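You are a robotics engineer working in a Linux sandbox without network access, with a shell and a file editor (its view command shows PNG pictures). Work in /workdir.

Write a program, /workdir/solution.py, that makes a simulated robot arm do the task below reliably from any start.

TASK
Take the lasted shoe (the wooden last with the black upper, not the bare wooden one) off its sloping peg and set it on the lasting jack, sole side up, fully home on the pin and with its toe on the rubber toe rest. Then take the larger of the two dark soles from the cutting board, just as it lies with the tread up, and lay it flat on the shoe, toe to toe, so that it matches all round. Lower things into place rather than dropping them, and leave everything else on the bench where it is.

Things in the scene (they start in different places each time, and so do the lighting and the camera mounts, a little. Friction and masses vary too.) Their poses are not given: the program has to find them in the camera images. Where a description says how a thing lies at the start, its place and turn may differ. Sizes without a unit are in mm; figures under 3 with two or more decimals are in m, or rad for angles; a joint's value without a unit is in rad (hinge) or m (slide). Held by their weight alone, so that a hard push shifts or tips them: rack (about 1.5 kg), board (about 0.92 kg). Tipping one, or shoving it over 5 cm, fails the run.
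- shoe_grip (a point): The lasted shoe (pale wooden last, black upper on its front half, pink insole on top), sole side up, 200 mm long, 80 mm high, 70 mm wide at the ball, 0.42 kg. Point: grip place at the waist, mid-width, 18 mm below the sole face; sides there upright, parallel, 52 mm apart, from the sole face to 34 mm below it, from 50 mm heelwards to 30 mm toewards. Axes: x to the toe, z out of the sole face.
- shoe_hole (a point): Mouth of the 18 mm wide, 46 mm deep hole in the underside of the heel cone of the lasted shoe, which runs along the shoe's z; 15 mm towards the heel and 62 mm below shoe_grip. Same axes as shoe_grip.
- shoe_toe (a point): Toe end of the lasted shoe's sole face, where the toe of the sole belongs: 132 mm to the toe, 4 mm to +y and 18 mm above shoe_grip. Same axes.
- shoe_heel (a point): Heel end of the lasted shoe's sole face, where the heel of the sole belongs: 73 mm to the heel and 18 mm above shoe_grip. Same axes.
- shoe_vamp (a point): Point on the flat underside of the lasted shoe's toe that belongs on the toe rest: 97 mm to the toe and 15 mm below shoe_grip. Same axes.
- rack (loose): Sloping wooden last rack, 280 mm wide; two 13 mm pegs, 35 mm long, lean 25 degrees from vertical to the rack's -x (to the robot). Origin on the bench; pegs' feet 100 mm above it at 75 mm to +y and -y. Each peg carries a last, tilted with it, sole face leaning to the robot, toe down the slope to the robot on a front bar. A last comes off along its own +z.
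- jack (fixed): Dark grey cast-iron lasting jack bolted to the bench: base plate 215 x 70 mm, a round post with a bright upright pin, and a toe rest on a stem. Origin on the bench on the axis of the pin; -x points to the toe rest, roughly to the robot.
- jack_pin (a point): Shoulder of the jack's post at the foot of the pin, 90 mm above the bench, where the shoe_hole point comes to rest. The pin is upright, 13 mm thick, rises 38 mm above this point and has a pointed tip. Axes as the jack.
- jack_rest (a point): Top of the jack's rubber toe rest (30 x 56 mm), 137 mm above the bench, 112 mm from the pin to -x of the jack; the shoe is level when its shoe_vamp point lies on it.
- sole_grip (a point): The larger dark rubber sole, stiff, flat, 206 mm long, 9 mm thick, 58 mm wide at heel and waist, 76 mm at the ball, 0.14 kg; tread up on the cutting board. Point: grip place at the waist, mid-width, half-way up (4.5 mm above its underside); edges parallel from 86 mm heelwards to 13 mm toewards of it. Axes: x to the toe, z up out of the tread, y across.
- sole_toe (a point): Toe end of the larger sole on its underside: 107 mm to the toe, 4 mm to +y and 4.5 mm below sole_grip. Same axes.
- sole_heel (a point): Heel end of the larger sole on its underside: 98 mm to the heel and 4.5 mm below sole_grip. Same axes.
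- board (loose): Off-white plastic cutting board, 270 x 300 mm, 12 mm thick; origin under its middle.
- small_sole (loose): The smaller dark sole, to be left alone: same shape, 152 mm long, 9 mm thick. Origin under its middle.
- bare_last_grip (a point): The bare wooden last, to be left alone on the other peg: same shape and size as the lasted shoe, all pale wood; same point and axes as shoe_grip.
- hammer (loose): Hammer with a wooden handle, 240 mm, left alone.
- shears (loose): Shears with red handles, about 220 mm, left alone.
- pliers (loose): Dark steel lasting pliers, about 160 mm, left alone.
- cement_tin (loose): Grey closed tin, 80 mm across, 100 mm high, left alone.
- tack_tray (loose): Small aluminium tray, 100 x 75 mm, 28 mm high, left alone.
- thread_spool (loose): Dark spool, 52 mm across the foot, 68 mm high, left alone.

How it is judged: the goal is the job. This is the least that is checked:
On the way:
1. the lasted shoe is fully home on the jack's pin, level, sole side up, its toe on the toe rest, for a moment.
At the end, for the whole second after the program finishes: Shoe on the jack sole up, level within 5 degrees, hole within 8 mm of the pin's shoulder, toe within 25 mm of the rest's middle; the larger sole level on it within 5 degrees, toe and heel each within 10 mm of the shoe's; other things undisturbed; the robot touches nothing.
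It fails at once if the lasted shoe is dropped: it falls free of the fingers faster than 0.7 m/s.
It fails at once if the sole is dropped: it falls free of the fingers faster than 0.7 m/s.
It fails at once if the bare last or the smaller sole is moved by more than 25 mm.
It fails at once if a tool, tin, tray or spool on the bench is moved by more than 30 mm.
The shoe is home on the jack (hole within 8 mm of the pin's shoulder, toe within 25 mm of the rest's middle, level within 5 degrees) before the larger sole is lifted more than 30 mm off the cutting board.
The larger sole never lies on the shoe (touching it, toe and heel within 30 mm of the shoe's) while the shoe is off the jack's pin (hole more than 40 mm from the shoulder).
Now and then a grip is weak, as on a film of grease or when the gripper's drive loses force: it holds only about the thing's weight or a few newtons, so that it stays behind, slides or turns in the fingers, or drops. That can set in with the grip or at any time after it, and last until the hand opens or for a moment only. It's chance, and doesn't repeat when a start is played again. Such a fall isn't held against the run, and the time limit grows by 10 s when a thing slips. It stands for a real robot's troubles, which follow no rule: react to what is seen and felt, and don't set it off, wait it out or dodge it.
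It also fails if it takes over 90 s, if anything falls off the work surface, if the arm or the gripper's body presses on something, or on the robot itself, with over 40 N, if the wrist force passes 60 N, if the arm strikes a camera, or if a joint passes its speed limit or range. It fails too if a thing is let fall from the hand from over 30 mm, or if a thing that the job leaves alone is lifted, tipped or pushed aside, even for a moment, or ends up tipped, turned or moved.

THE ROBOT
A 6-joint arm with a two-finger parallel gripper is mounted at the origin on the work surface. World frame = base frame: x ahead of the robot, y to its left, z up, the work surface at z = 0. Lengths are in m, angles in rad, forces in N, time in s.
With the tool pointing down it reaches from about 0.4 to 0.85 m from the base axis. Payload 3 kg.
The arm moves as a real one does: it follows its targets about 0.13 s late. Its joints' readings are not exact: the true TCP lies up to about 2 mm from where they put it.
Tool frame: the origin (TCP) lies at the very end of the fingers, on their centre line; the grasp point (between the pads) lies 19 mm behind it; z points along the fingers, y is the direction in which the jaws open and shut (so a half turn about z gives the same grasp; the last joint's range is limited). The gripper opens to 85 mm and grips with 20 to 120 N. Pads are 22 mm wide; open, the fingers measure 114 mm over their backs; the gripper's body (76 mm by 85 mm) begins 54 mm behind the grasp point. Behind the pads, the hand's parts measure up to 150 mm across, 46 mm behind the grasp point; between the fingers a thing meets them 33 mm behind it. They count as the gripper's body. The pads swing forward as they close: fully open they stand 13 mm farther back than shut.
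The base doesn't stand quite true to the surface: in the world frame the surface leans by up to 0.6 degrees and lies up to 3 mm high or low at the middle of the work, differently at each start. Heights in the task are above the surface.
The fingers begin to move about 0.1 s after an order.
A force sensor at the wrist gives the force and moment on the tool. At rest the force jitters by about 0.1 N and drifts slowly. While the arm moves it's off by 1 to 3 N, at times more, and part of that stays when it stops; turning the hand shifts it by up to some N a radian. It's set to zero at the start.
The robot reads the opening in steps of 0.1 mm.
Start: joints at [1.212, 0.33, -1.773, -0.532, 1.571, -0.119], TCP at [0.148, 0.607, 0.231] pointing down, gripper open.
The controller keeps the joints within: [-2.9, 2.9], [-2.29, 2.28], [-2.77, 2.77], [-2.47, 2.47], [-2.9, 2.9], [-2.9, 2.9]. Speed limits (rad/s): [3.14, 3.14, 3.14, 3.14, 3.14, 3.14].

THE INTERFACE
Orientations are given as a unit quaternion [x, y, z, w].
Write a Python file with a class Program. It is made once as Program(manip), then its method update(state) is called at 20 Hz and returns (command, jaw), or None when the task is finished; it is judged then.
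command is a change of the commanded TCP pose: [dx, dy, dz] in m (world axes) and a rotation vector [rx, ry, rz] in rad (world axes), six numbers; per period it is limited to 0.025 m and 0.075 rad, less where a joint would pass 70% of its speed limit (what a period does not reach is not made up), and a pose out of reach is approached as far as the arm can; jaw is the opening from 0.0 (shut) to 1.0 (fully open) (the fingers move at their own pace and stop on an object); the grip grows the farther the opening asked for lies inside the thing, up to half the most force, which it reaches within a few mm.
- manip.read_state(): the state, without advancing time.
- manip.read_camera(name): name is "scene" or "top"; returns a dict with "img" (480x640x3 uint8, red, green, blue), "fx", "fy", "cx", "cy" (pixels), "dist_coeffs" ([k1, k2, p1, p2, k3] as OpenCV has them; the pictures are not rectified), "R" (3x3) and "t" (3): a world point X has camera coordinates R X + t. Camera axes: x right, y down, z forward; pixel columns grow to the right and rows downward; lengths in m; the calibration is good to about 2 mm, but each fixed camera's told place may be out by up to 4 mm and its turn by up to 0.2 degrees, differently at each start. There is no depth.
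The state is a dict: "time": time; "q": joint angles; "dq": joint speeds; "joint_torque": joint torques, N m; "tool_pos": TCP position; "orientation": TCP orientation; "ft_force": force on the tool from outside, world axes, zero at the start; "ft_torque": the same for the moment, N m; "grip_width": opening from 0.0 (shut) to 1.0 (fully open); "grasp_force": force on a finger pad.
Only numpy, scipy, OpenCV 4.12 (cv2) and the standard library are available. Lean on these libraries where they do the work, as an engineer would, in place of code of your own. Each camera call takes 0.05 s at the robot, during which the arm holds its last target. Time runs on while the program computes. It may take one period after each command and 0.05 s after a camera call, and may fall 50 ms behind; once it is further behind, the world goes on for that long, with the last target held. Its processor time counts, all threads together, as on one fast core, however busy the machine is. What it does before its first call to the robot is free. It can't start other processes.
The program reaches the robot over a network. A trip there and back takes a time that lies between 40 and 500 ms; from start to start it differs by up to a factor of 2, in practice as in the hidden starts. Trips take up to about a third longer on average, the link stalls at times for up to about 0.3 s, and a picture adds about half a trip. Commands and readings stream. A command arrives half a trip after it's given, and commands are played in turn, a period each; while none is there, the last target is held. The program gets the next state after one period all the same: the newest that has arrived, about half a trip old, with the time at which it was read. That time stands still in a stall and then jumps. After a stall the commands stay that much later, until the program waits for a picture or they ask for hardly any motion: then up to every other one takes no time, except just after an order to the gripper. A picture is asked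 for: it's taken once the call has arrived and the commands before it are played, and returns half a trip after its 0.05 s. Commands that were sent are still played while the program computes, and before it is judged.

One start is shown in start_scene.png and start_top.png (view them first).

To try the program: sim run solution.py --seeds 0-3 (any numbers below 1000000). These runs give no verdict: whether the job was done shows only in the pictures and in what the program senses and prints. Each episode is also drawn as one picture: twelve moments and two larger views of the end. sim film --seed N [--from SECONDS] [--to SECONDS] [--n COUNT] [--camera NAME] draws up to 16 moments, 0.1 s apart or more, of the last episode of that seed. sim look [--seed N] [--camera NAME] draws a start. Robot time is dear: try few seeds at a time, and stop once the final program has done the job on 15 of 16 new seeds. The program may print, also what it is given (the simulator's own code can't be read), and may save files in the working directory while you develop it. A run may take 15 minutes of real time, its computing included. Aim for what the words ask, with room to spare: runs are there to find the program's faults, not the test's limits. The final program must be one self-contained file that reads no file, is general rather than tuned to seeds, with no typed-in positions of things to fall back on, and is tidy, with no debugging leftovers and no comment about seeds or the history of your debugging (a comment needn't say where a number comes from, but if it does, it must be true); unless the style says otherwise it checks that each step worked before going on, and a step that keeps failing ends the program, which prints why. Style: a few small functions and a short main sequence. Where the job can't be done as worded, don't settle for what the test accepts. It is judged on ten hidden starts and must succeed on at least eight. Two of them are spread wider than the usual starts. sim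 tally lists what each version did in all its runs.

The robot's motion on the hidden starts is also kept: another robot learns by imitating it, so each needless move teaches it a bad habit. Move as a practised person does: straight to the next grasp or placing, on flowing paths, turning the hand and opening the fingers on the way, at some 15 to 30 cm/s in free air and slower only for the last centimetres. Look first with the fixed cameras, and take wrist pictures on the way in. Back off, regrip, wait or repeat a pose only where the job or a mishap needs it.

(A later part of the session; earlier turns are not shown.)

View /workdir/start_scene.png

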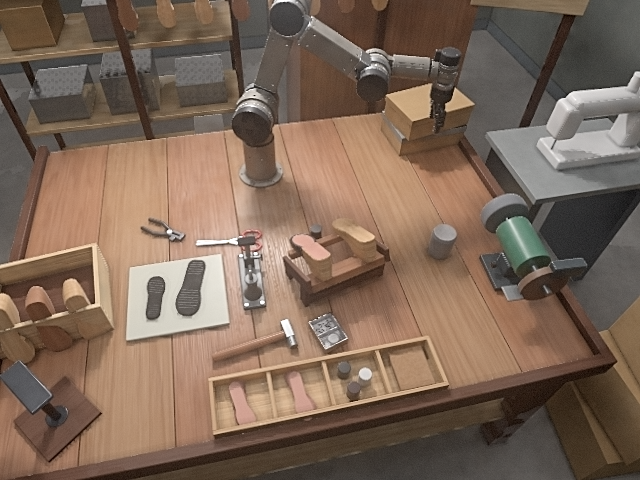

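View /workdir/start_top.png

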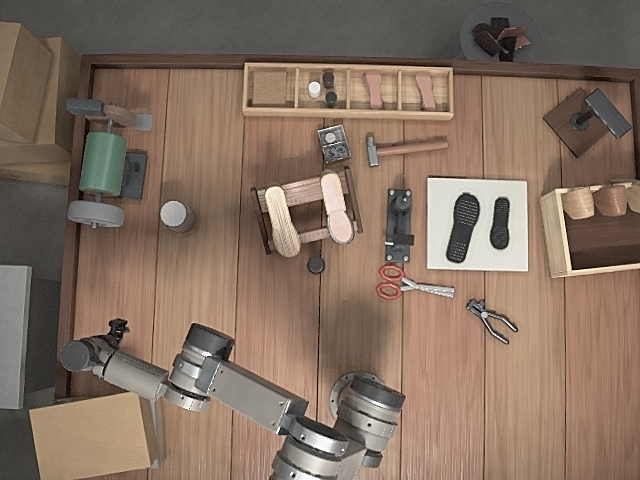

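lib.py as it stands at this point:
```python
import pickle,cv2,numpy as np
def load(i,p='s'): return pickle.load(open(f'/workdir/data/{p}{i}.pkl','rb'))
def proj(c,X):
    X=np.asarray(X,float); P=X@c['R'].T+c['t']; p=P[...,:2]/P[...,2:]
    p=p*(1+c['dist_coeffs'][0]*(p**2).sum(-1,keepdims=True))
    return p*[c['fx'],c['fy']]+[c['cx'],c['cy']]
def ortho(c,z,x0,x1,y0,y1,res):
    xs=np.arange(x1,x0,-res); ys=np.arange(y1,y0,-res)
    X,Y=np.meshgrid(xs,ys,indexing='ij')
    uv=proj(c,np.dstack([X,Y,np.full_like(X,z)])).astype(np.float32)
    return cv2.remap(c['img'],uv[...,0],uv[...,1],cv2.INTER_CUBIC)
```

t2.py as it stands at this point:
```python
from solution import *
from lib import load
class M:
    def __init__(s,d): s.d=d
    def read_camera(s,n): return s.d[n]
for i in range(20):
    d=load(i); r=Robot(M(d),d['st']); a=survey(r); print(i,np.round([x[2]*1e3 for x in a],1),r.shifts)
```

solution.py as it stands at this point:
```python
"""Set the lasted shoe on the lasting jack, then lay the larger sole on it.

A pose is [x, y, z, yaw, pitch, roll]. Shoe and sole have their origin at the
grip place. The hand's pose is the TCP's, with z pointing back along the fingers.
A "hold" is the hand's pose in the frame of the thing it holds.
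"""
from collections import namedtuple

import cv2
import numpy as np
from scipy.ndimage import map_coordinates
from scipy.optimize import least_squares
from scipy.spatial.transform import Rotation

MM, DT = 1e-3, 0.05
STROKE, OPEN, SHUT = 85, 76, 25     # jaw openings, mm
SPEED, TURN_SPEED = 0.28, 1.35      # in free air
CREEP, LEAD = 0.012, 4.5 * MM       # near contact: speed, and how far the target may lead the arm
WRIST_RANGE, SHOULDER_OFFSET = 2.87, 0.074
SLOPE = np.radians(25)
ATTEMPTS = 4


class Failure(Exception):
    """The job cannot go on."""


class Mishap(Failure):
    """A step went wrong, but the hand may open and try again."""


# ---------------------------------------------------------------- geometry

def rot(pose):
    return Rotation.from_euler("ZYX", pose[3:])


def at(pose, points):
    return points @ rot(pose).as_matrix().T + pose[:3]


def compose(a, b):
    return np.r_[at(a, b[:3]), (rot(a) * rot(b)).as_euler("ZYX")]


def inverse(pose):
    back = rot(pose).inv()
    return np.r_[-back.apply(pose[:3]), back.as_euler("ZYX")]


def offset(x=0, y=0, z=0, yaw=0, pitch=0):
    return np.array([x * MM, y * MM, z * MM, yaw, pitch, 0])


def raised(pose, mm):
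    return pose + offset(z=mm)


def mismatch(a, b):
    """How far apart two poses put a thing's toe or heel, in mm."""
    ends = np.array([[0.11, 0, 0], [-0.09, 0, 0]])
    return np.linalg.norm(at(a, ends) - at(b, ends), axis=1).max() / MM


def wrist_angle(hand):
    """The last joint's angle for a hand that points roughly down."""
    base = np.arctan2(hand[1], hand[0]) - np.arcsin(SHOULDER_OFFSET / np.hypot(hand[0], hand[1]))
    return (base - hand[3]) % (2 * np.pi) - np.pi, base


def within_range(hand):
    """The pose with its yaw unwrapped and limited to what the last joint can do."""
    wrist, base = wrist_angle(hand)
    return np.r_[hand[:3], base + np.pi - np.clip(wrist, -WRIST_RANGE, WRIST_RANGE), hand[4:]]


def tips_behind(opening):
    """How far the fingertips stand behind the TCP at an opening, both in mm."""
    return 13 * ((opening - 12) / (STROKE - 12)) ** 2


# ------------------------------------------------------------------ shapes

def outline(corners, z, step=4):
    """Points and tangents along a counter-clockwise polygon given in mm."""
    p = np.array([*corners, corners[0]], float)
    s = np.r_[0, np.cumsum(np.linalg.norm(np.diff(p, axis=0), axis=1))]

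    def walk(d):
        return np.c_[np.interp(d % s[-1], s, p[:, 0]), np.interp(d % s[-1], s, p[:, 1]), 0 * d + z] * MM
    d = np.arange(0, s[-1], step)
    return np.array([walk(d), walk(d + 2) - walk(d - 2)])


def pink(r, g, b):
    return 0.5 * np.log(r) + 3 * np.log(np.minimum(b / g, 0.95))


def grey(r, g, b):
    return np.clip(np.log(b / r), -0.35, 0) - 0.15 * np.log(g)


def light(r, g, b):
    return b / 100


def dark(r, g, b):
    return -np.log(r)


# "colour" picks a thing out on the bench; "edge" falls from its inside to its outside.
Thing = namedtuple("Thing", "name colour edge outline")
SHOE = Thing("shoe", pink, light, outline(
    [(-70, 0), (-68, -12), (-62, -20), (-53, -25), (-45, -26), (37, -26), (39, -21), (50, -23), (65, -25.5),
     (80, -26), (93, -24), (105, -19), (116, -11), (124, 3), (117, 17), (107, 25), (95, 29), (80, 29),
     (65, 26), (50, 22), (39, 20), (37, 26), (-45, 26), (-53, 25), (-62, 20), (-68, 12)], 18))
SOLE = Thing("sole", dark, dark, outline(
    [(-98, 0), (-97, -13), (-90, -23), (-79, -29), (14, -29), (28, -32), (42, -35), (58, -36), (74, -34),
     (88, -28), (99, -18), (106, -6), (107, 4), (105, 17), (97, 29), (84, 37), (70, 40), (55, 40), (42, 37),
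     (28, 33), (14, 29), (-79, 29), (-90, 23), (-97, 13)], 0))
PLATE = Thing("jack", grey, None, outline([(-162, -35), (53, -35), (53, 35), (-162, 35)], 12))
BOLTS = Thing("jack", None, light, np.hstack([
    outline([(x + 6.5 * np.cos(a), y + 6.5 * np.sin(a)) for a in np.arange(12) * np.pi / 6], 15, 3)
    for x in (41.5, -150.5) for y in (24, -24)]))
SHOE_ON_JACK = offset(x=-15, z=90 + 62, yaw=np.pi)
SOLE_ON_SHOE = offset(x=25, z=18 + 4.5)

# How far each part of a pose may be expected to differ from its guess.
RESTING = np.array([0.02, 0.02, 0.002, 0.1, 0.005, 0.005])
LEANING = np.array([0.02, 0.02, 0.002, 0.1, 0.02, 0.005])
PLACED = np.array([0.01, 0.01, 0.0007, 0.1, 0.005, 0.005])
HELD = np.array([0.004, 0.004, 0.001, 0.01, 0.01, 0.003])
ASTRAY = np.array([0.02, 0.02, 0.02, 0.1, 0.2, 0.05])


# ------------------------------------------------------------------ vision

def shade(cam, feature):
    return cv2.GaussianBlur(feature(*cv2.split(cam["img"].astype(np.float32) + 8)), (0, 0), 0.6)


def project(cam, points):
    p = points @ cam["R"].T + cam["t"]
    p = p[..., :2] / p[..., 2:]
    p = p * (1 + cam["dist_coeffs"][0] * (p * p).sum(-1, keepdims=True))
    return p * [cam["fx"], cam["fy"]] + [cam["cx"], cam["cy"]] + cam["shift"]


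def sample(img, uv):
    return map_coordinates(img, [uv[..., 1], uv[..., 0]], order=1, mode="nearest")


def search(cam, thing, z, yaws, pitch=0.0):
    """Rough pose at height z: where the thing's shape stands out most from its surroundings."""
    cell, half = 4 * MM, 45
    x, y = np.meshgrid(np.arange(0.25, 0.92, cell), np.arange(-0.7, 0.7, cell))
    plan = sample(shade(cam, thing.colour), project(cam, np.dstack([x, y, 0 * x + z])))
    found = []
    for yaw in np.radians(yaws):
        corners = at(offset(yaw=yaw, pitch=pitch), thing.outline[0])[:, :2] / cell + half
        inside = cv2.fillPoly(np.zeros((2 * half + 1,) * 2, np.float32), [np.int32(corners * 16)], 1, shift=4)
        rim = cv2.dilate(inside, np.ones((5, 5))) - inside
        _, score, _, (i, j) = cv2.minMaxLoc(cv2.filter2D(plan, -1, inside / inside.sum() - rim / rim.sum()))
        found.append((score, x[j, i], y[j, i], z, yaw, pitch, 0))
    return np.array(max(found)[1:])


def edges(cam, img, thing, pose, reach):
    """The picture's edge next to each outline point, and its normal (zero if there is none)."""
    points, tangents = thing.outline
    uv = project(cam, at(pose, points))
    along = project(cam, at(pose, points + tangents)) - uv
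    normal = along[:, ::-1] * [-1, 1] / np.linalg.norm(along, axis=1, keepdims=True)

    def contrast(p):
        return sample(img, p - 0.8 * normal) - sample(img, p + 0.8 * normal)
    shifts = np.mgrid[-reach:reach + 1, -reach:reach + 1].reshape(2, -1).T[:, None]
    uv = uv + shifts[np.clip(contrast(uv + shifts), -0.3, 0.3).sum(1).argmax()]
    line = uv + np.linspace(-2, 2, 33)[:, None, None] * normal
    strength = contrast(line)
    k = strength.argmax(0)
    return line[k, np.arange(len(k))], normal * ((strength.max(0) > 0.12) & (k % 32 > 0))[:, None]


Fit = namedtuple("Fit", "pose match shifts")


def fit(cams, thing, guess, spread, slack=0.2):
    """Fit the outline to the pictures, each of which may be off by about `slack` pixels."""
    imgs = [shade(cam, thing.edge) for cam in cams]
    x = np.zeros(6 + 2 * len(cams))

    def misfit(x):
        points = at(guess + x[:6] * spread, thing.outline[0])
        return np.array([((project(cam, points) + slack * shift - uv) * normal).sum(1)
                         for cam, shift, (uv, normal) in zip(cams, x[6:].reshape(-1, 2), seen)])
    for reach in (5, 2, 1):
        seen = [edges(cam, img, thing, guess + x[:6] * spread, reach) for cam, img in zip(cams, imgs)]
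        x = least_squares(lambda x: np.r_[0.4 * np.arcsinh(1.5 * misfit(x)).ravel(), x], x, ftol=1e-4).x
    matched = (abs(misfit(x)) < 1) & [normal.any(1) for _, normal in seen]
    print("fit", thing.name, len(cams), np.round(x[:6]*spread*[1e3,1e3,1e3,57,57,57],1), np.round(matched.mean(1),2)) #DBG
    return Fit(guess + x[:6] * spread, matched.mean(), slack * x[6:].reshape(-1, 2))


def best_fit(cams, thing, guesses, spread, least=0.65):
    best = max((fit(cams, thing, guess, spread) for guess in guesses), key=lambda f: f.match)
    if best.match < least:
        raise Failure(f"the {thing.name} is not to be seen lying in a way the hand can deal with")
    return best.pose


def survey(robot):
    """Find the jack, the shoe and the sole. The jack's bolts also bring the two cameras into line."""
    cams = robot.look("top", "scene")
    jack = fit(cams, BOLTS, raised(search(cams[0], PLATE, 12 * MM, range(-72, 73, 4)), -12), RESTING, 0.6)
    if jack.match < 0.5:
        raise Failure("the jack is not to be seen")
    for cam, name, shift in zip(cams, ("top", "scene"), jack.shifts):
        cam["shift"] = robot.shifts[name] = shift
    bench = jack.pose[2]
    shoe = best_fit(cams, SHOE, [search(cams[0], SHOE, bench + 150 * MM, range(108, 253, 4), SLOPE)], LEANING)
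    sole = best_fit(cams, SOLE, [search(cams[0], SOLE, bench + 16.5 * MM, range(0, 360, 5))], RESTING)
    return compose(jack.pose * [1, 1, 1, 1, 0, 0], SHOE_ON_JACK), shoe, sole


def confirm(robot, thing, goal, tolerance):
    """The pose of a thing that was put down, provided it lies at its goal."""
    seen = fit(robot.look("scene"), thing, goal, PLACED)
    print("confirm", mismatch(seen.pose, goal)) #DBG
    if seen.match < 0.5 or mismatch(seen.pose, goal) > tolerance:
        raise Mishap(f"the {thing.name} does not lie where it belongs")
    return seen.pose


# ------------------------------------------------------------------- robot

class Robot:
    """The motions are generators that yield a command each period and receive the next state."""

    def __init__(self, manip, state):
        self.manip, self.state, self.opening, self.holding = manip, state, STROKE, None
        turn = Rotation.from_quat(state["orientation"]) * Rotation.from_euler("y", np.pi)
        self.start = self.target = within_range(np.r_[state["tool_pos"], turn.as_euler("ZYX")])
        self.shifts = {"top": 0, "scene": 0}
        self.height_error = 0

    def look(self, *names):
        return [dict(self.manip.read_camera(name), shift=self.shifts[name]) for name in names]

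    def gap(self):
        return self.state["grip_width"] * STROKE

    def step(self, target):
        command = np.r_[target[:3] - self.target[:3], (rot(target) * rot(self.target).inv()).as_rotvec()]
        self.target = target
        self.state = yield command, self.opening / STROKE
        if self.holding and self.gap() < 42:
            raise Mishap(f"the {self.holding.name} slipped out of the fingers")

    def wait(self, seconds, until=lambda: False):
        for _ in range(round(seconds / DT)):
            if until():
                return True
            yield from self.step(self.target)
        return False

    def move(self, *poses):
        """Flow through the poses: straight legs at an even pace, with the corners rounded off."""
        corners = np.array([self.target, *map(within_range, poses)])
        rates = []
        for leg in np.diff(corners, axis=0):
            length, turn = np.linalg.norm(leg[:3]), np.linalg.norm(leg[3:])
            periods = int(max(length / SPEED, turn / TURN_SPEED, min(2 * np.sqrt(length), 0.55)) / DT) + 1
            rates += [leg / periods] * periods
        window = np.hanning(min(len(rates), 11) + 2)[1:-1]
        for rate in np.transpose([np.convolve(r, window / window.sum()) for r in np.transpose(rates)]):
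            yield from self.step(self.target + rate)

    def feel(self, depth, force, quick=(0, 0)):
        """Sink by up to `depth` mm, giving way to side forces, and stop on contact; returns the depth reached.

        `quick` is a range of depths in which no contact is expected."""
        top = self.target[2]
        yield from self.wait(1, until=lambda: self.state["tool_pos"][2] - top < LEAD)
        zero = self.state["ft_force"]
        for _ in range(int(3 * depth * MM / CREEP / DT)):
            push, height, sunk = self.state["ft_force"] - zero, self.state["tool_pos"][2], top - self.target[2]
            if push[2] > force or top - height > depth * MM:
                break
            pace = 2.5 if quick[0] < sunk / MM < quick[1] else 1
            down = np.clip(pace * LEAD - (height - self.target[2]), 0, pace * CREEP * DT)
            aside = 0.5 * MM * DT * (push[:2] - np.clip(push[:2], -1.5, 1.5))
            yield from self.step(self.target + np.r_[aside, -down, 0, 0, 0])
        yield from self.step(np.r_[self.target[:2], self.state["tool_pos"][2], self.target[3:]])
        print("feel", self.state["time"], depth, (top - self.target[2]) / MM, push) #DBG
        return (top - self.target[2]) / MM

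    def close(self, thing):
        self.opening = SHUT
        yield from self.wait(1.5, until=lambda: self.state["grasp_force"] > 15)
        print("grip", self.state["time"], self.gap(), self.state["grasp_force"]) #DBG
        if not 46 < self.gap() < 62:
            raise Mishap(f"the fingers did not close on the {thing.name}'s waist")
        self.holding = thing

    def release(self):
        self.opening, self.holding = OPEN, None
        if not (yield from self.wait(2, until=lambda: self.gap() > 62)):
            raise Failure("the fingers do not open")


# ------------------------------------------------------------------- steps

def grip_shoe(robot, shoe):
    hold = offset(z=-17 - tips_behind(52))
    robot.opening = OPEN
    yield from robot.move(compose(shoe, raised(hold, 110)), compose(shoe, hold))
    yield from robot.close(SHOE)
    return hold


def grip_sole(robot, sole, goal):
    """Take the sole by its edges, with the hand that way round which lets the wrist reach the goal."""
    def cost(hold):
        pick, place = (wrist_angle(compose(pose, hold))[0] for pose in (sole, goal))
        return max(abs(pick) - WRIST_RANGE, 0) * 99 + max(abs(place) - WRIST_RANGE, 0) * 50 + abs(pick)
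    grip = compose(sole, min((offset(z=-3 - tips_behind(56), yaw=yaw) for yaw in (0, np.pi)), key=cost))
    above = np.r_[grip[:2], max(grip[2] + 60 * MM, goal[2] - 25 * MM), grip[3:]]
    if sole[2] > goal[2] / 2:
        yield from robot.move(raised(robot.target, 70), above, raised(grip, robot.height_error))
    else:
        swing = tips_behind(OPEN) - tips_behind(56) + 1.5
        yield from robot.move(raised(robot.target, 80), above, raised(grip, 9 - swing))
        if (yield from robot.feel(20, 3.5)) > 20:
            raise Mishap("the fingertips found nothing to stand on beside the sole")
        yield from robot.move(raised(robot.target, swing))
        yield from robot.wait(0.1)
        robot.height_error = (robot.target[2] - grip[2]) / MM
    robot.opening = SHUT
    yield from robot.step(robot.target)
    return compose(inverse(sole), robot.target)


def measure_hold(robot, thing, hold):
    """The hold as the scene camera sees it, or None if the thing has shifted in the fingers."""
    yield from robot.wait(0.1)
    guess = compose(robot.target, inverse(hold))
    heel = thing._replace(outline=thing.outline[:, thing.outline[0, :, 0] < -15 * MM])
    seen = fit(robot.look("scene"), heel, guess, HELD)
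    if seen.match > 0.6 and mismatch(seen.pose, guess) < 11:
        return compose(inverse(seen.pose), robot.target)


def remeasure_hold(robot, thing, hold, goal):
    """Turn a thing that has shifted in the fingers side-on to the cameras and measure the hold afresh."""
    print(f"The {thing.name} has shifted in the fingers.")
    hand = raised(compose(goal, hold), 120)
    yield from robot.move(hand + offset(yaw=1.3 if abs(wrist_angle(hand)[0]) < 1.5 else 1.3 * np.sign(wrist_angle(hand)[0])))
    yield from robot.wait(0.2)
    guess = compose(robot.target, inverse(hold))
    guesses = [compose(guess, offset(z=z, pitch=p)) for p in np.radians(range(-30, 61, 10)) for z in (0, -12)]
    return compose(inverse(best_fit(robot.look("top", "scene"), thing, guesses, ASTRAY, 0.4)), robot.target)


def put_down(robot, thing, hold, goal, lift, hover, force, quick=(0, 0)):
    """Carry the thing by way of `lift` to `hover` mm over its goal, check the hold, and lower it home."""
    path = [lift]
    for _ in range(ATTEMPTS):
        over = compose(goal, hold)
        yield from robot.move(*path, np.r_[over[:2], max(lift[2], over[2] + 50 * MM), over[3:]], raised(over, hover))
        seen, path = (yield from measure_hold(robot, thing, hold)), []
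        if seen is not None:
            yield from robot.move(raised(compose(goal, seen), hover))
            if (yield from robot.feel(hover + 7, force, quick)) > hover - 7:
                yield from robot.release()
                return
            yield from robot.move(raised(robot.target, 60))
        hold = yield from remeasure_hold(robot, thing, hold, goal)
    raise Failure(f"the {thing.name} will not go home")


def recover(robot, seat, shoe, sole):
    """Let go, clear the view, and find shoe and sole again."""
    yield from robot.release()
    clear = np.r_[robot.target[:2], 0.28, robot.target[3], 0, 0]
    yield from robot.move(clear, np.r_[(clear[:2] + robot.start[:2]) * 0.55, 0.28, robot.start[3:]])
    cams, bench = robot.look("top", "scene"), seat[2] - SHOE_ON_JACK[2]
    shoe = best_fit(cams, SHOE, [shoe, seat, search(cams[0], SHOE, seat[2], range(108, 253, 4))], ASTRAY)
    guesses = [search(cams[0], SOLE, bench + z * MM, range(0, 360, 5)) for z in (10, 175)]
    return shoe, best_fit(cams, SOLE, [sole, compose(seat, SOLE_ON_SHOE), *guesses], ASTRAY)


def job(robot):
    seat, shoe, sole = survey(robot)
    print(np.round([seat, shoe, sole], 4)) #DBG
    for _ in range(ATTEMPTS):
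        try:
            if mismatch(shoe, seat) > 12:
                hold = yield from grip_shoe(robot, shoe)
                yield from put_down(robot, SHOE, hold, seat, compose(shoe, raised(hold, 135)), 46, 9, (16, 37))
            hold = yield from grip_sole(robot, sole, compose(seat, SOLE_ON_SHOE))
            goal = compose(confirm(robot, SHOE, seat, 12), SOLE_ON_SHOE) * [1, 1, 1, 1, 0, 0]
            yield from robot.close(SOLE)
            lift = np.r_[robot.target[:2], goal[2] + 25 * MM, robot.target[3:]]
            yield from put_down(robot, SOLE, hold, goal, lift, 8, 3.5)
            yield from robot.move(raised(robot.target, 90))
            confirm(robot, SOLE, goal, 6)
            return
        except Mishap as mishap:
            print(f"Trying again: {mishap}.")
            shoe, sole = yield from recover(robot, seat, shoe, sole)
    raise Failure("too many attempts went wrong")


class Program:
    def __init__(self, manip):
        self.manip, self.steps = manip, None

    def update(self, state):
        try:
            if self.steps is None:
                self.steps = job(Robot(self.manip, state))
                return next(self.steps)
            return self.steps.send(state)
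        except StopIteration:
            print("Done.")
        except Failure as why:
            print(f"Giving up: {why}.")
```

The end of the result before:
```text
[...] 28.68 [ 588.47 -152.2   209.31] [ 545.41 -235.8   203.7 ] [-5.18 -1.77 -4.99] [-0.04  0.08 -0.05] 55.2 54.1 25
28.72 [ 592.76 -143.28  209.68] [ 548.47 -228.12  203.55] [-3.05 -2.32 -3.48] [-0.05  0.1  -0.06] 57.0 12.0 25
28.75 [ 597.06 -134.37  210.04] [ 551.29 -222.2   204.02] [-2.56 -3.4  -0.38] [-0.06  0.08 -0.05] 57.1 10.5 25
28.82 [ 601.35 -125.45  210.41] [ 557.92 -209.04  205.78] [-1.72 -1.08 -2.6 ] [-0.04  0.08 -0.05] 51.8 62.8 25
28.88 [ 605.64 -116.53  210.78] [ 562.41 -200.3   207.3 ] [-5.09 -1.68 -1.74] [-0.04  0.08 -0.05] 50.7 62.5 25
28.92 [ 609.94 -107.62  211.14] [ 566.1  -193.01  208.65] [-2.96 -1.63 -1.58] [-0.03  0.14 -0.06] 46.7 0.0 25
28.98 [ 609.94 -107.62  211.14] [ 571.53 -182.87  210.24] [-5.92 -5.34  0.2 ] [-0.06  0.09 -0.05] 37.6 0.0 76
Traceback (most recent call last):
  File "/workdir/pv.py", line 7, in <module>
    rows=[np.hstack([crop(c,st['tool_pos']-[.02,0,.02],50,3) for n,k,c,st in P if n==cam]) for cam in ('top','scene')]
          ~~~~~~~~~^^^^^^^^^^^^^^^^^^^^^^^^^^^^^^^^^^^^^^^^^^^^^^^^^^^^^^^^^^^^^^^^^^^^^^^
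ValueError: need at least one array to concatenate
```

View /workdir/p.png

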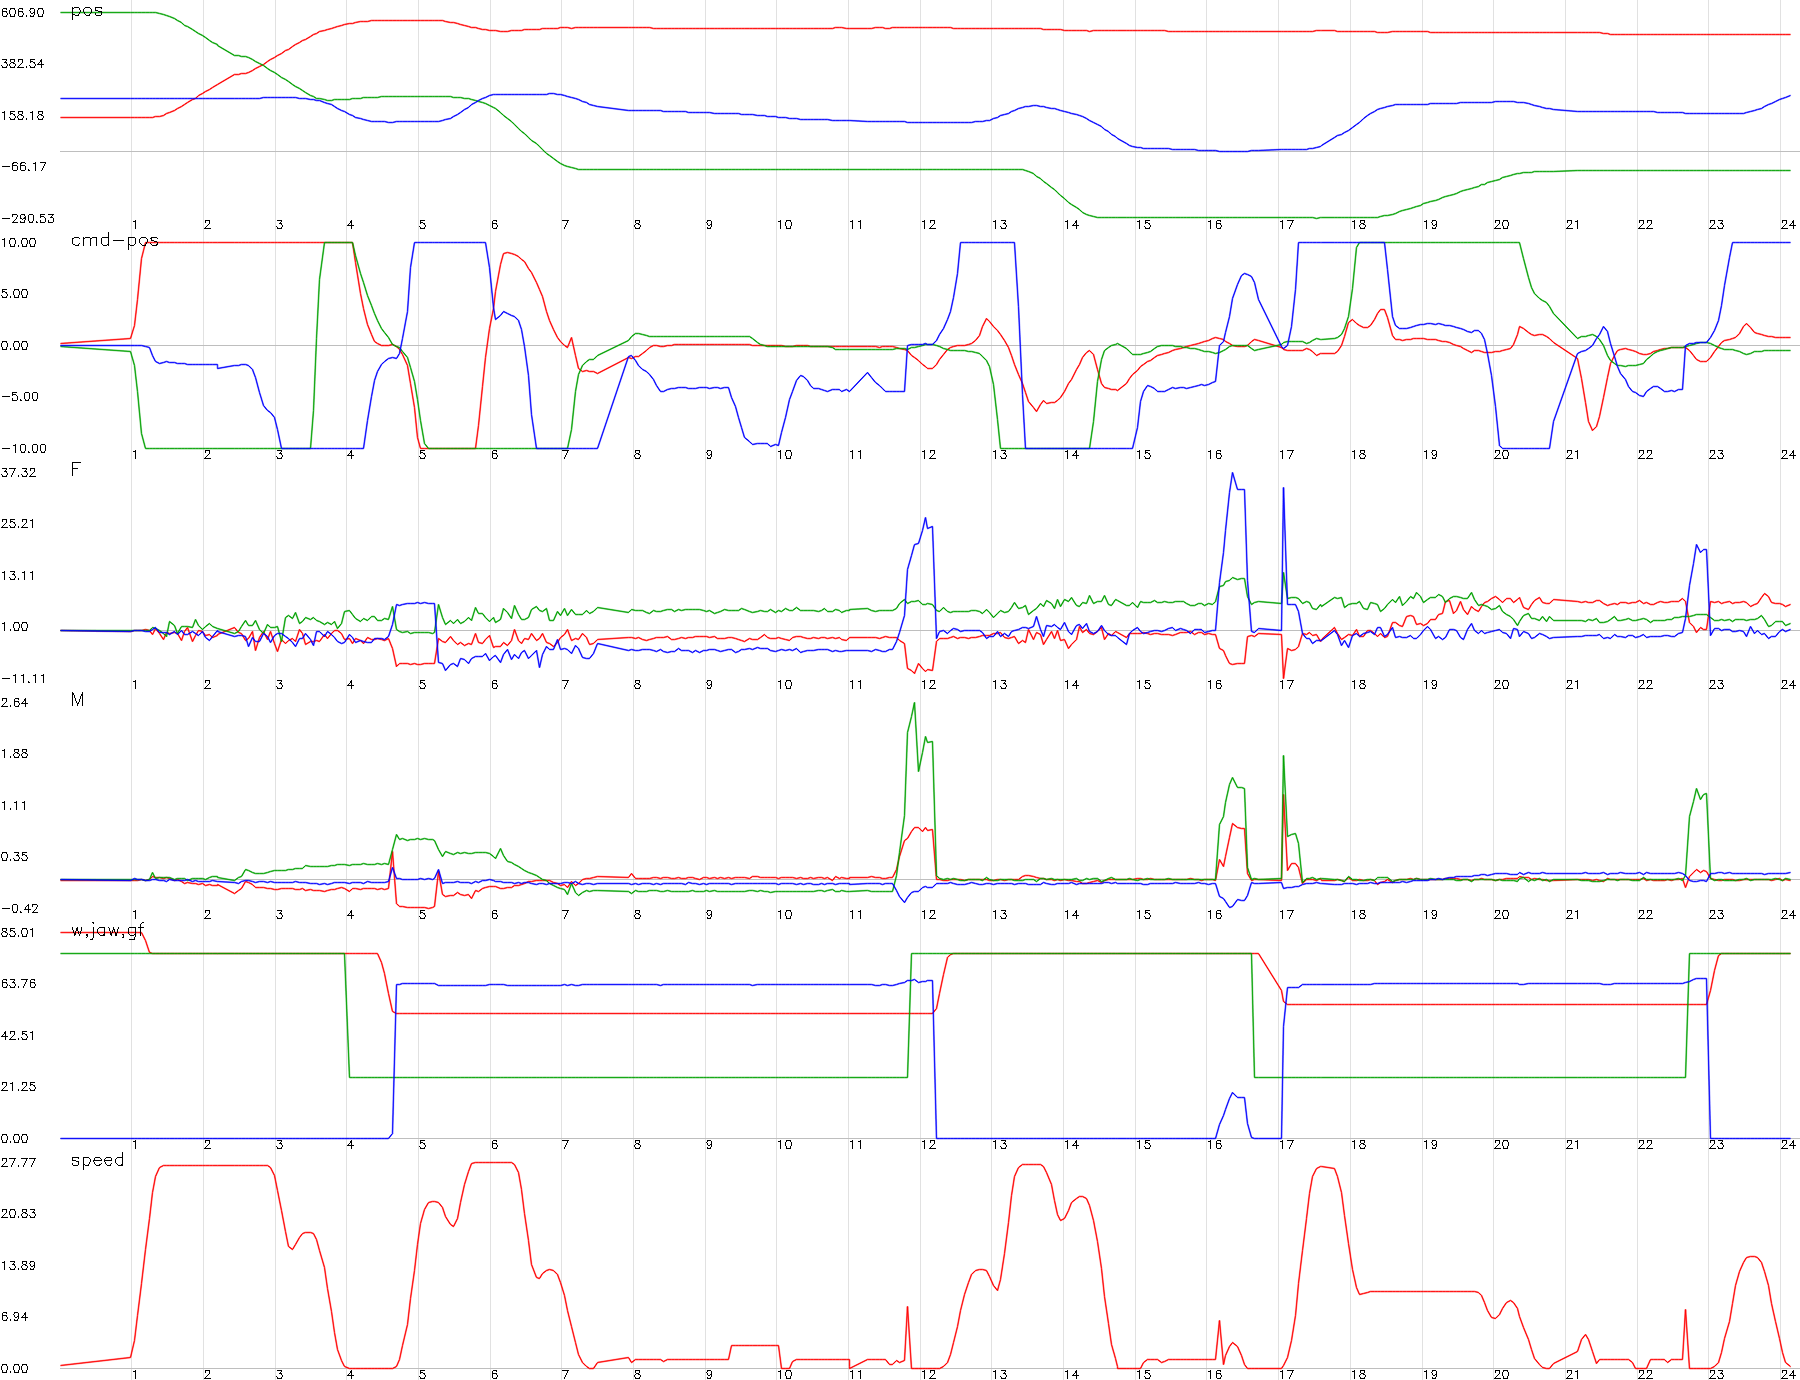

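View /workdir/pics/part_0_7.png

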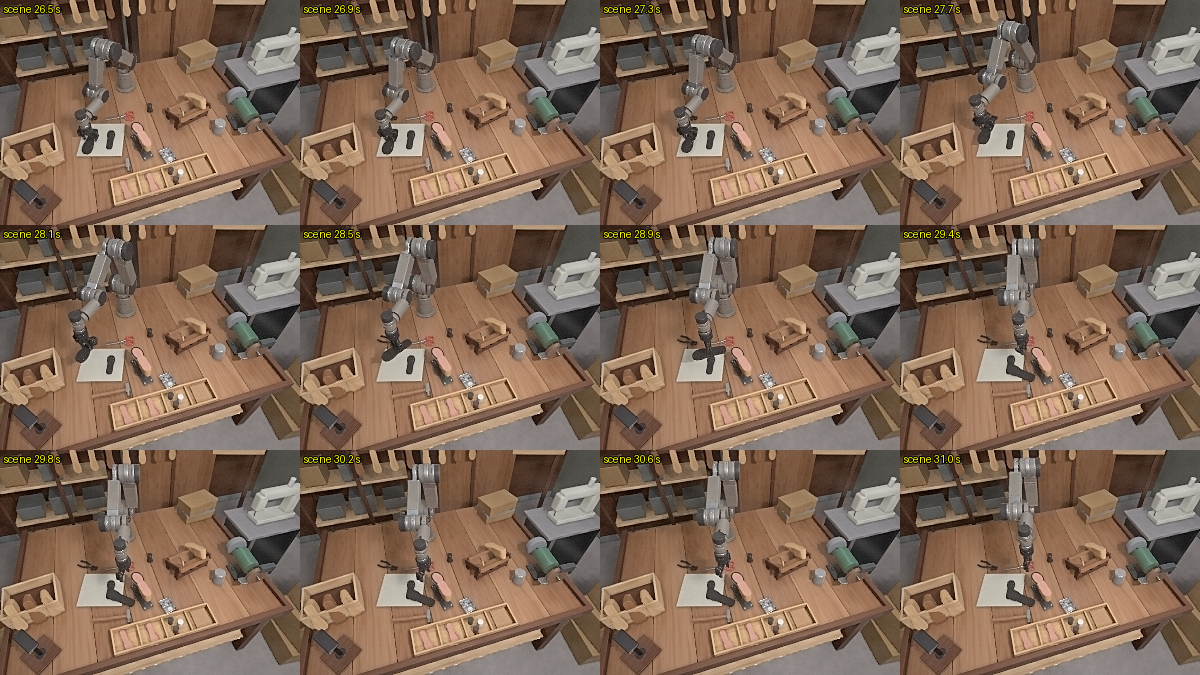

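```bash
cd /workdir; python3 -c "
from lib import *
from scipy.spatial.transform import Rotation as R
np.set_printoptions(precision=3,suppress=True,linewidth=200)
L=load(7,'r')['log'];Rc=R.from_quat(L[0][0]['orientation'])
for k,(s,r) in enumerate(L[:-1]):
  Rc=R.from_rotvec(r[0][3:])*Rc
  if 17.7<s['time']<20.7 and k%3==0: print(round(s['time'],2),s['q']*57.3,s['joint_torque'],(R.from_quat(s['orientation'])*Rc.inv()).as_rotvec()*57.3)
"
cat > pv.py <<'E'
from lib import *
import sys
def crop(c,X,r=48,f=4):
    u,v=proj(c,X); return cv2.resize(cv2.getRectSubPix(c['img'],(2*r,2*r),(float(u),float(v))),None,fx=f,fy=f,interpolation=cv2.INTER_CUBIC)[...,::-1]
if __name__=='__main__':
  rows=[]
  for s in sys.argv[1:]:
    P=load(s,'r')['pics'][2:]; X=P[0][3]['tool_pos']-[.02,0,.02]
    rows.append(np.hstack(([crop(c,X,45,4) for n,k,c,st in P]+[np.zeros((360,360,3),np.uint8)]*5)[:5]))
  cv2.imwrite('a.png',np.vstack(rows))
E
python3 pv.py 7 8 9 10
```

View /workdir/a.png

```text
17.83 [ -6.861  32.617 -87.311 -23.424  87.026 -18.712] [-15.307 -20.401   8.903 -14.035  -0.753  -1.351] [ 0.046 -0.071  0.001]
17.99 [ -6.861  32.731 -87.417 -23.647  87.027 -18.712] [-15.268 -20.214   8.811 -14.13   -0.965  -1.341] [ 0.046 -0.074  0.001]
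18.13 [ -6.856  32.914 -87.585 -24.031  87.047 -18.727] [-15.269 -17.167   7.508 -14.024  -1.163  -1.158] [ 0.064 -0.108  0.019]
18.29 [ -6.852  33.285 -87.93  -24.672  87.062 -18.737] [-15.318 -19.257   9.29  -15.022  -1.163  -1.149] [ 0.089 -0.036  0.031]
18.44 [ -6.852  33.615 -88.207 -25.275  87.101 -18.737] [-14.902 -19.91    9.308 -14.847  -1.514  -1.108] [ 0.128 -0.036  0.026]
18.59 [ -6.852  33.88  -88.429 -25.771  87.113 -18.737] [-12.31  -18.874   8.762 -14.958  -1.539  -0.914] [ 0.138 -0.047  0.025]
18.74 [ -6.852  34.23  -88.728 -26.417  87.116 -18.737] [ -9.032 -19.315   8.8   -14.921  -1.54   -0.568] [ 0.142 -0.044  0.025]
18.88 [ -6.852  34.529 -88.98  -26.952  87.114 -18.737] [ -5.623 -21.298   9.299 -14.566  -1.434  -0.202] [ 0.142 -0.028  0.024]
19.02 [ -6.852  34.587 -89.044 -27.079  87.113 -18.737] [ -2.449 -20.341   8.815 -14.567  -1.444   0.209] [ 0.14  -0.032  0.024]
19.19 [ -6.852  34.622 -89.111 -27.213  87.115 -18.737] [  1.708 -19.596   8.442 -14.656  -1.355   0.688] [ 0.138 -0.064  0.024]
19.34 [ -6.853  34.779 -89.231 -27.462  87.112 -18.737] [  4.946 -19.96    8.629 -14.66   -1.297   1.118] [ 0.138 -0.036  0.024]
19.49 [ -6.853  34.905 -89.336 -27.686  87.11  -18.737] [  8.192 -20.282   8.611 -14.57   -1.325   1.501] [ 0.138 -0.029  0.023]
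19.64 [ -6.853  35.012 -89.424 -27.883  87.11  -18.737] [ 11.268 -19.948   8.475 -14.619  -1.172   1.889] [ 0.137 -0.031  0.023]
19.79 [ -6.836  35.162 -89.535 -28.144  87.095 -18.654] [ 11.927 -20.668   8.325 -14.367  -1.202   1.613] [ 0.113 -0.032 -0.039]
19.94 [ -6.77   35.287 -89.62  -28.374  87.08  -18.443] [ 16.1   -20.798   7.775 -14.017  -1.214   1.317] [ 0.07  -0.058 -0.181]
20.09 [ -6.556  35.391 -89.685 -28.619  87.035 -18.326] [ 16.542 -16.874   5.353 -13.263  -0.747   1.765] [ 0.003 -0.133 -0.078]
20.24 [ -6.451  35.465 -89.715 -28.901  86.966 -18.274] [ 17.464  -9.      1.518 -11.813  -0.487   1.709] [-0.091 -0.305 -0.018]
20.39 [ -6.435  35.505 -89.743 -29.064  86.973 -18.211] [ 17.703 -18.713   3.939  -8.556  -0.505   1.376] [-0.102 -0.403 -0.065]
20.54 [ -6.433  35.515 -89.752 -29.057  86.978 -18.208] [ 17.655 -41.25   11.987   1.965  -0.547   1.322] [-0.094 -0.377 -0.065]
20.69 [ -6.349  35.513 -89.749 -28.758  86.978 -18.183] [ 15.015 -53.944  15.536   1.991  -0.171   1.445] [-0.064 -0.086 -0.006]
```

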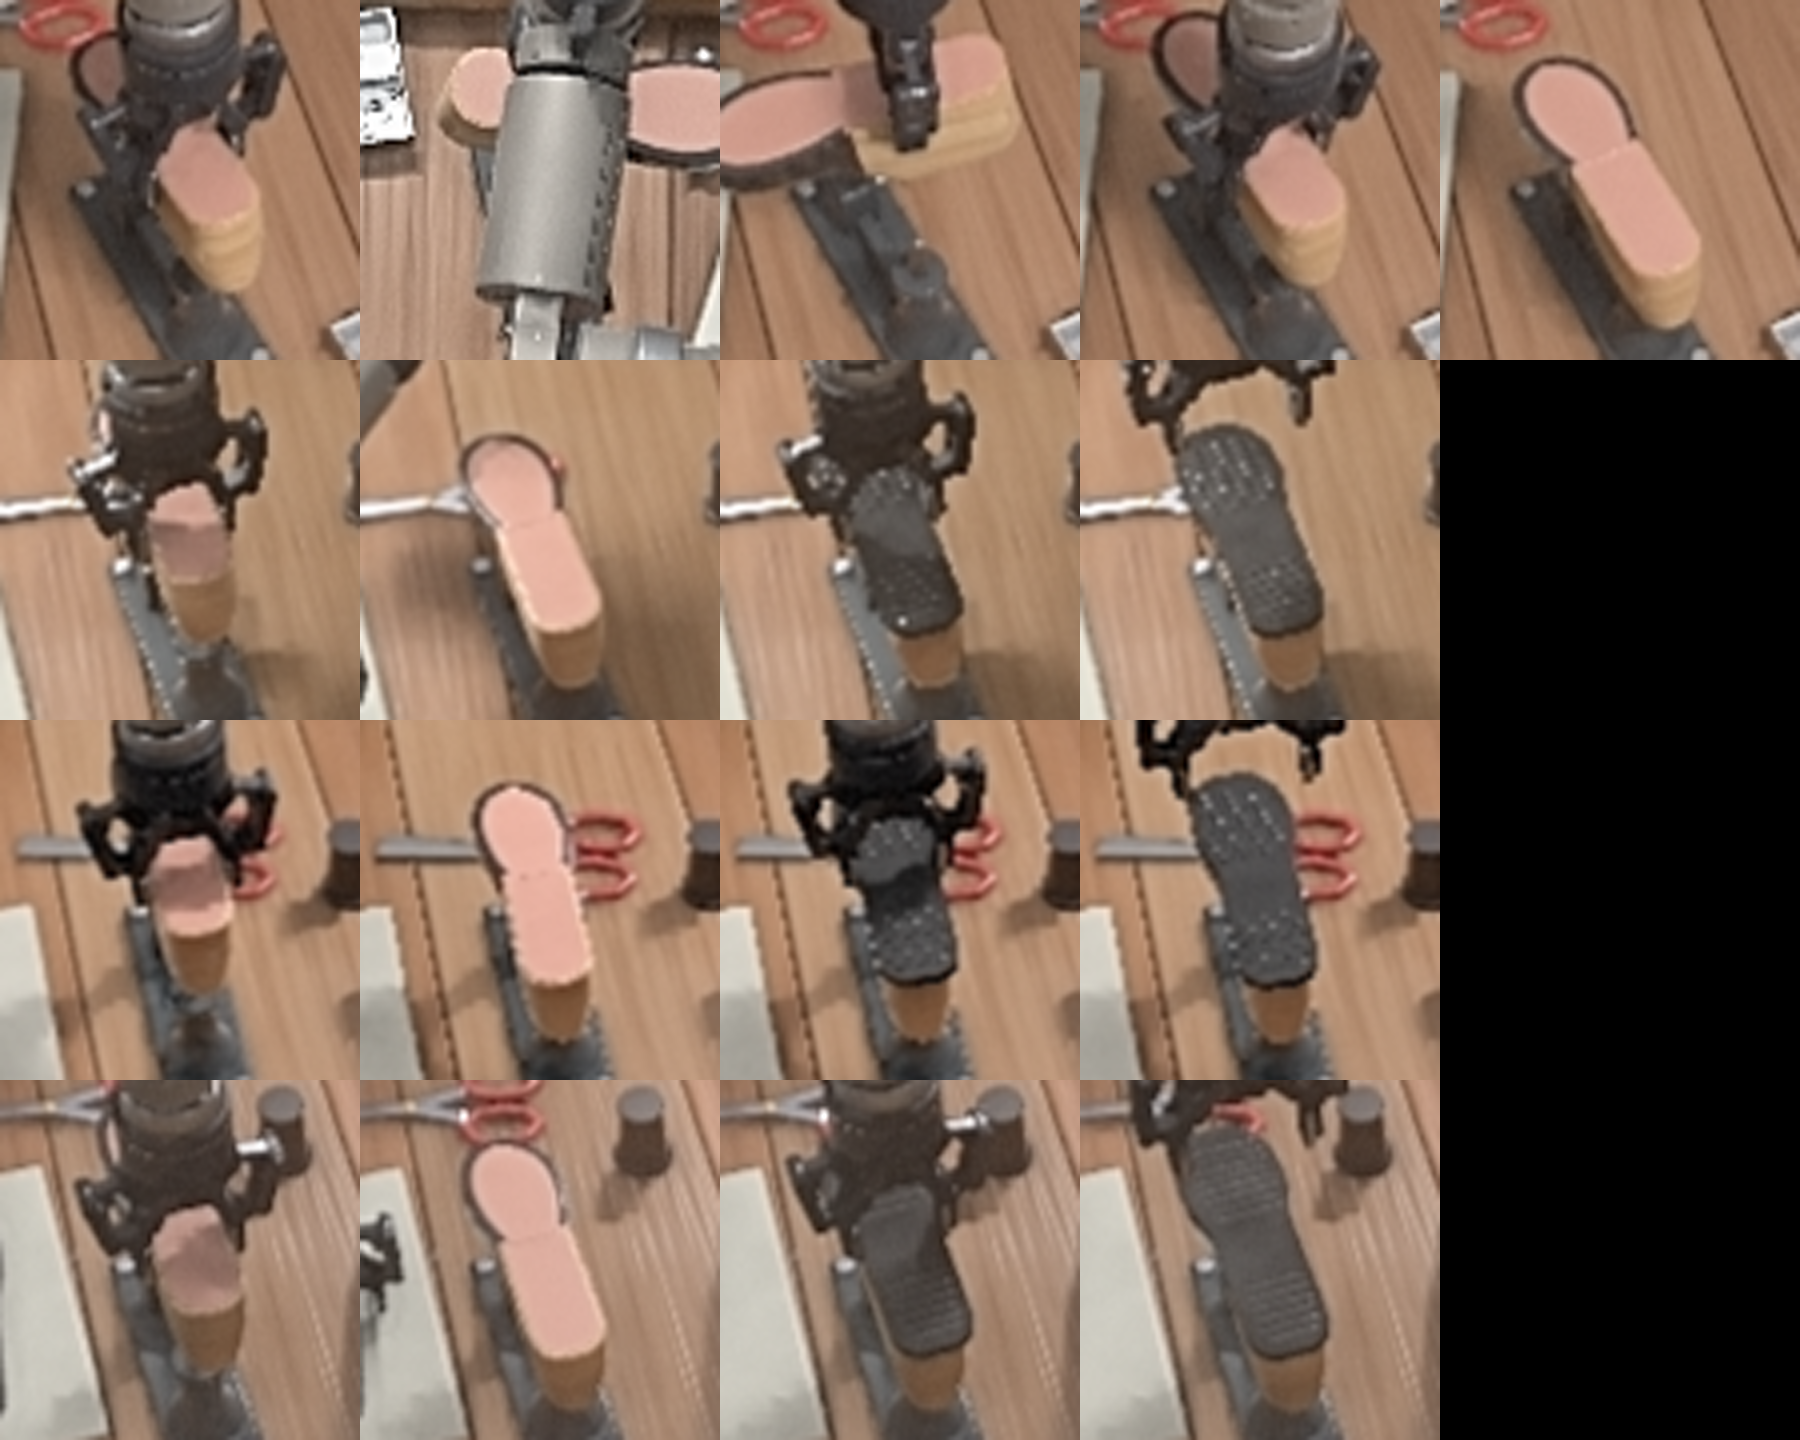

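```bash
cd /workdir; python3 - <<'E'
s=open('solution.py').read()
def rep(a,b):
    global s
    assert s.count(a)==1,(a,s.count(a)); s=s.replace(a,b)
def between(a,b,new):
    global s
    i=s.index(a); j=s.index(b,i); s=s[:i]+new+s[j:]
rep('CREEP, LEAD = 0.012, 4.5 * MM ','CREEP, LEAD = 0.011, 3.7 * MM ')
rep('Thing = namedtuple("Thing", "name colour edge outline")','Thing = namedtuple("Thing", "name colour edge outline thickness", defaults=[0])')
rep('(-90, 23), (-97, 13)], 0))','(-90, 23), (-97, 13)], 0), 9 * MM)')
rep('SOLE = Thing("sole", dark, dark,','SOLE = Thing("sole", black, dark,')
rep('''def light(r''','''def black(r, g, b):
    return -np.log(np.clip(r, 70, 150)) + 2 * np.clip(np.log(b / r), -0.3, -0.1)


def light(r''')
between('def search(','def edges(','''def search(cam, thing, z, yaws, pitch=0.0):
    """Rough poses at height z: the three places where the thing's shape stands out most."""
    cell, half = 4 * MM, 45
    x, y = np.meshgrid(np.arange(0.25, 0.92, cell), np.arange(-0.7, 0.7, cell))
    plan = sample(shade(cam, thing.colour), project(cam, np.dstack([x, y, 0 * x + z])))
    scores, poses = [], []
    for yaw in np.radians(yaws):
        corners = at(offset(yaw=yaw, pitch=pitch), thing.outline[0])[:, :2] / cell + half
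        inside = cv2.fillPoly(np.zeros((2 * half + 1,) * 2, np.float32), [np.int32(corners * 16)], 1, shift=4)
        rim = cv2.dilate(inside, np.ones((5, 5))) - inside
        scores.append(cv2.filter2D(plan, -1, inside / inside.sum() - rim / rim.sum()))
    best = np.max(scores, axis=0)
    for _ in range(3):
        i, j = cv2.minMaxLoc(best)[3]
        yaw = np.radians(yaws[np.argmax([score[j, i] for score in scores])])
        poses.append(np.array([x[j, i], y[j, i], z, yaw, pitch, 0]))
        cv2.circle(best, (i, j), 15, -9, -1)
    return poses


def silhouette(cam, thing, pose):
    """The outline as this camera sees it: the lower edge on the near side, the upper on the far side."""
    points, tangents = thing.outline
    eye = at(inverse(pose), -cam["R"].T @ cam["t"])
    return points + np.sign(np.cross(tangents, eye - points)) * [0, 0, thing.thickness / 2]


''')
rep('''def edges(cam, img, thing, pose, reach):''','''def edges(cam, img, points, tangents, pose, reach):''')
rep('''    points, tangents = thing.outline
    uv =''','''    uv =''')
between('    imgs = [shade(cam, thing.edge)','    matched =','''    views = [(cam, shade(cam, thing.edge), silhouette(cam, thing, guess)) for cam in cams]
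    x = np.zeros(6 + 2 * len(cams))

    def misfit(x):
        return np.array([((project(cam, at(guess + x[:6] * spread, points)) + slack * shift - uv) * normal).sum(1)
                         for (cam, _, points), shift, (uv, normal) in zip(views, x[6:].reshape(-1, 2), seen)])
    for reach in (5, 2, 1):
        seen = [edges(*view, thing.outline[1], guess + x[:6] * spread, reach) for view in views]
        x = least_squares(lambda x: np.r_[0.4 * np.arcsinh(1.5 * misfit(x)).ravel(), x], x, ftol=1e-4).x
''')
rep('range(-72, 73, 4)), -12)','range(-72, 73, 4))[0], -12)')
rep('[search(cams[0], SHOE, bench + 150 * MM, range(108, 253, 4), SLOPE)]','search(cams[0], SHOE, bench + 150 * MM, range(108, 253, 4), SLOPE)')
rep('[search(cams[0], SOLE, bench + 16.5 * MM, range(0, 360, 5))]','search(cams[0], SOLE, bench + 16.5 * MM, range(0, 360, 5))')
open('solution.py','w').write(s)
E
python3 t2.py | sed 's/array//g' | awk '/^fit/{printf "%s %s%s | ",$2,$(NF-1),$NF; next}{print $1,$2,$3,$4}'
cat > t3.py <<'E'
from solution import *
from lib import load
P=load(7,'r')['pics'];cams=[dict(P[-2][2],shift=[.33,-.5]),dict(P[-1][2],shift=[.18,-.63])]
g=search(cams[0],SOLE,.015,range(0,360,5));print(np.round(g,3))
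g+= [compose(x,offset(x=10,yaw=np.pi)) for x in g]
p=best_fit(cams,SOLE,g,ASTRAY,0);print(p)
o=[]
for c in cams:
    im=cv2.resize(c['img'],None,fx=5,fy=5,interpolation=cv2.INTER_CUBIC)[...,::-1].copy()
    uv=project(c,at(p,silhouette(c,SOLE,p)))*5+2
    for u in uv: cv2.circle(im,tuple(map(int,u)),1,(0,0,255),-1)
    u,v=uv.mean(0).astype(int);o.append(im[v-300:v+300,u-300:u+300])
cv2.imwrite('a.png',np.hstack(o))
E
python3 t3.py; cp data/r7.pkl data/fall7.pkl
```

View /workdir/a.png

```text
jack [1.0.68] | shoe [0.980.98] | shoe [0.570.76] | shoe [0.320.59] | sole [1.1.] | sole [0.430.46] | sole [0.250.29] | 0 [155.5 155.2 20.2]
jack [1.1.] | shoe [0.90.97] | shoe [0.50.54] | shoe [0.510.05] | sole 1.] | sole [0.390.27] | sole [0.420.46] | 1 [150.3 145.7 13.
jack [1.0.84] | shoe [0.890.98] | shoe [0.610.73] | shoe [0.380.37] | sole 1.] | sole [0.330.33] | sole [0.340.35] | 2 [153.4 151.8 17.6]
jack [1.0.7] | shoe [0.920.91] | shoe [0.450.01] | shoe 0.] | sole 1.] | sole [0.320.41] | sole [0.320.31] | 3 [151.8 148.5 15.7]
jack [1.0.86] | shoe 1.] | shoe [0.890.96] | shoe [0.550.01] | sole [0.990.99] | sole [0.460.59] | sole [0.460.28] | 4 [153.6 150.9 17.
jack [1.1.] | shoe [1.1.] | shoe 0.] | shoe [0.580.74] | sole [1.1.] | sole [0.430.23] | sole [0.310.27] | 5 [152.1 151. 13.1]
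jack [1.0.95] | shoe [0.950.93] | shoe [0.570.73] | shoe [0.120.18] | sole [1.1.] | sole [0.470.45] | sole [0.280.37] | 6 [152.2 148.4 16.2]
jack [1.0.77] | shoe [0.880.87] | shoe 0.] | shoe [0.430.09] | sole [1.1.] | sole [0.340.41] | sole 0.5] | 7 [153.7 152. 16.7]
jack [1.0.95] | shoe [0.890.99] | shoe [0.470.03] | shoe 0.1] | sole [0.980.99] | sole [0.460.43] | sole [0.370.39] | 8 [151. 145.3 14.3]
jack [1.0.95] | shoe [0.980.98] | shoe [0.180.25] | shoe [0.390.12] | sole 1.] | sole 0.5] | sole [0.30.28] | 9 [153.7 150.4 18.2]
jack [1.0.93] | shoe [0.620.96] | shoe [0.250.34] | shoe [0.340.48] | sole 1.] | sole [0.430.39] | sole 0.3] | 10 [151.4 149.4 14.7]
jack [1.1.] | shoe [0.990.97] | shoe [0.410.48] | shoe [0.340.39] | sole 1.] | sole 0.4] | sole [0.320.15] | 11 [151.6 146.3 15.8]
jack [1.0.91] | shoe [0.960.89] | shoe 0.] | shoe [0.520.59] | sole [1.1.] | sole 0.4] | sole [0.330.33] | 12 [151.3 146.9 15.5]
jack [1.0.77] | shoe [0.990.97] | shoe [0.290.38] | shoe [0.450.05] | sole [1.1.] | sole 0.5] | sole [0.220.24] | 13 [152.8 149.5 17.6]
jack [1.0.82] | shoe 0.8] | shoe [0.540.58] | shoe [0.350.09] | sole [0.540.38] | sole 1.] | sole [0.50.54] | 14 [152.1 147.7 16.5]
jack [1.0.71] | shoe [0.960.96] | shoe [0.240.07] | shoe [0.650.04] | sole 0.5] | sole 0.3] | sole [0.380.34] | [[ 0.622 -0.16   0.015  4.102  0.     0.   ]
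 [ 0.61  -0.012  0.015  3.578  0.     0.   ]
 [ 0.634  0.68   0.015  0.     0.     0.   ]]
fit sole 2 [-1.   1.3  2.5 -3.7 -6.2  0.9] [0.75 0.88]
fit sole 2 [ -4.5 -17.5 -42.8  -8.1   5.2   0.5] [0.36 0.33]
fit sole 2 [13.5 -0.8 -3.8 -4.6 -2.8 -2.6] [0.42 0.37]
fit sole 2 [ 1.5  2.1  3.5  1.5  3.6 -0.8] [0.5  0.52]
fit sole 2 [-13.8 -11.6 -55.8  -7.2  -5.1  -0.8] [0.22 0.44]
fit sole 2 [ 12.9   7.5 -12.1  -2.4   1.8   0.5] [0.48 0.26]
[ 0.62095688 -0.15873093  0.0174675   4.03633984 -0.10865528  0.01536124]
Traceback (most recent call last):
  File "/workdir/t2.py", line 7, in <module>
    d=load(i); r=Robot(M(d),d['st']); a=survey(r); print(i,np.round([x[2]*1e3 for x in a],1),r.shifts)
                                        ~~~~~~^^^
  File "/workdir/solution.py", line 236, in survey
    sole = best_fit(cams, SOLE, search(cams[0], SOLE, bench + 16.5 * MM, range(0, 360, 5)), RESTING)
  File "/workdir/solution.py", line 222, in best_fit
    raise Failure(f"the {thing.name} is not to be seen lying in a way the hand can deal with")
solution.Failure: the sole is not to be seen lying in a way the hand can deal with
```

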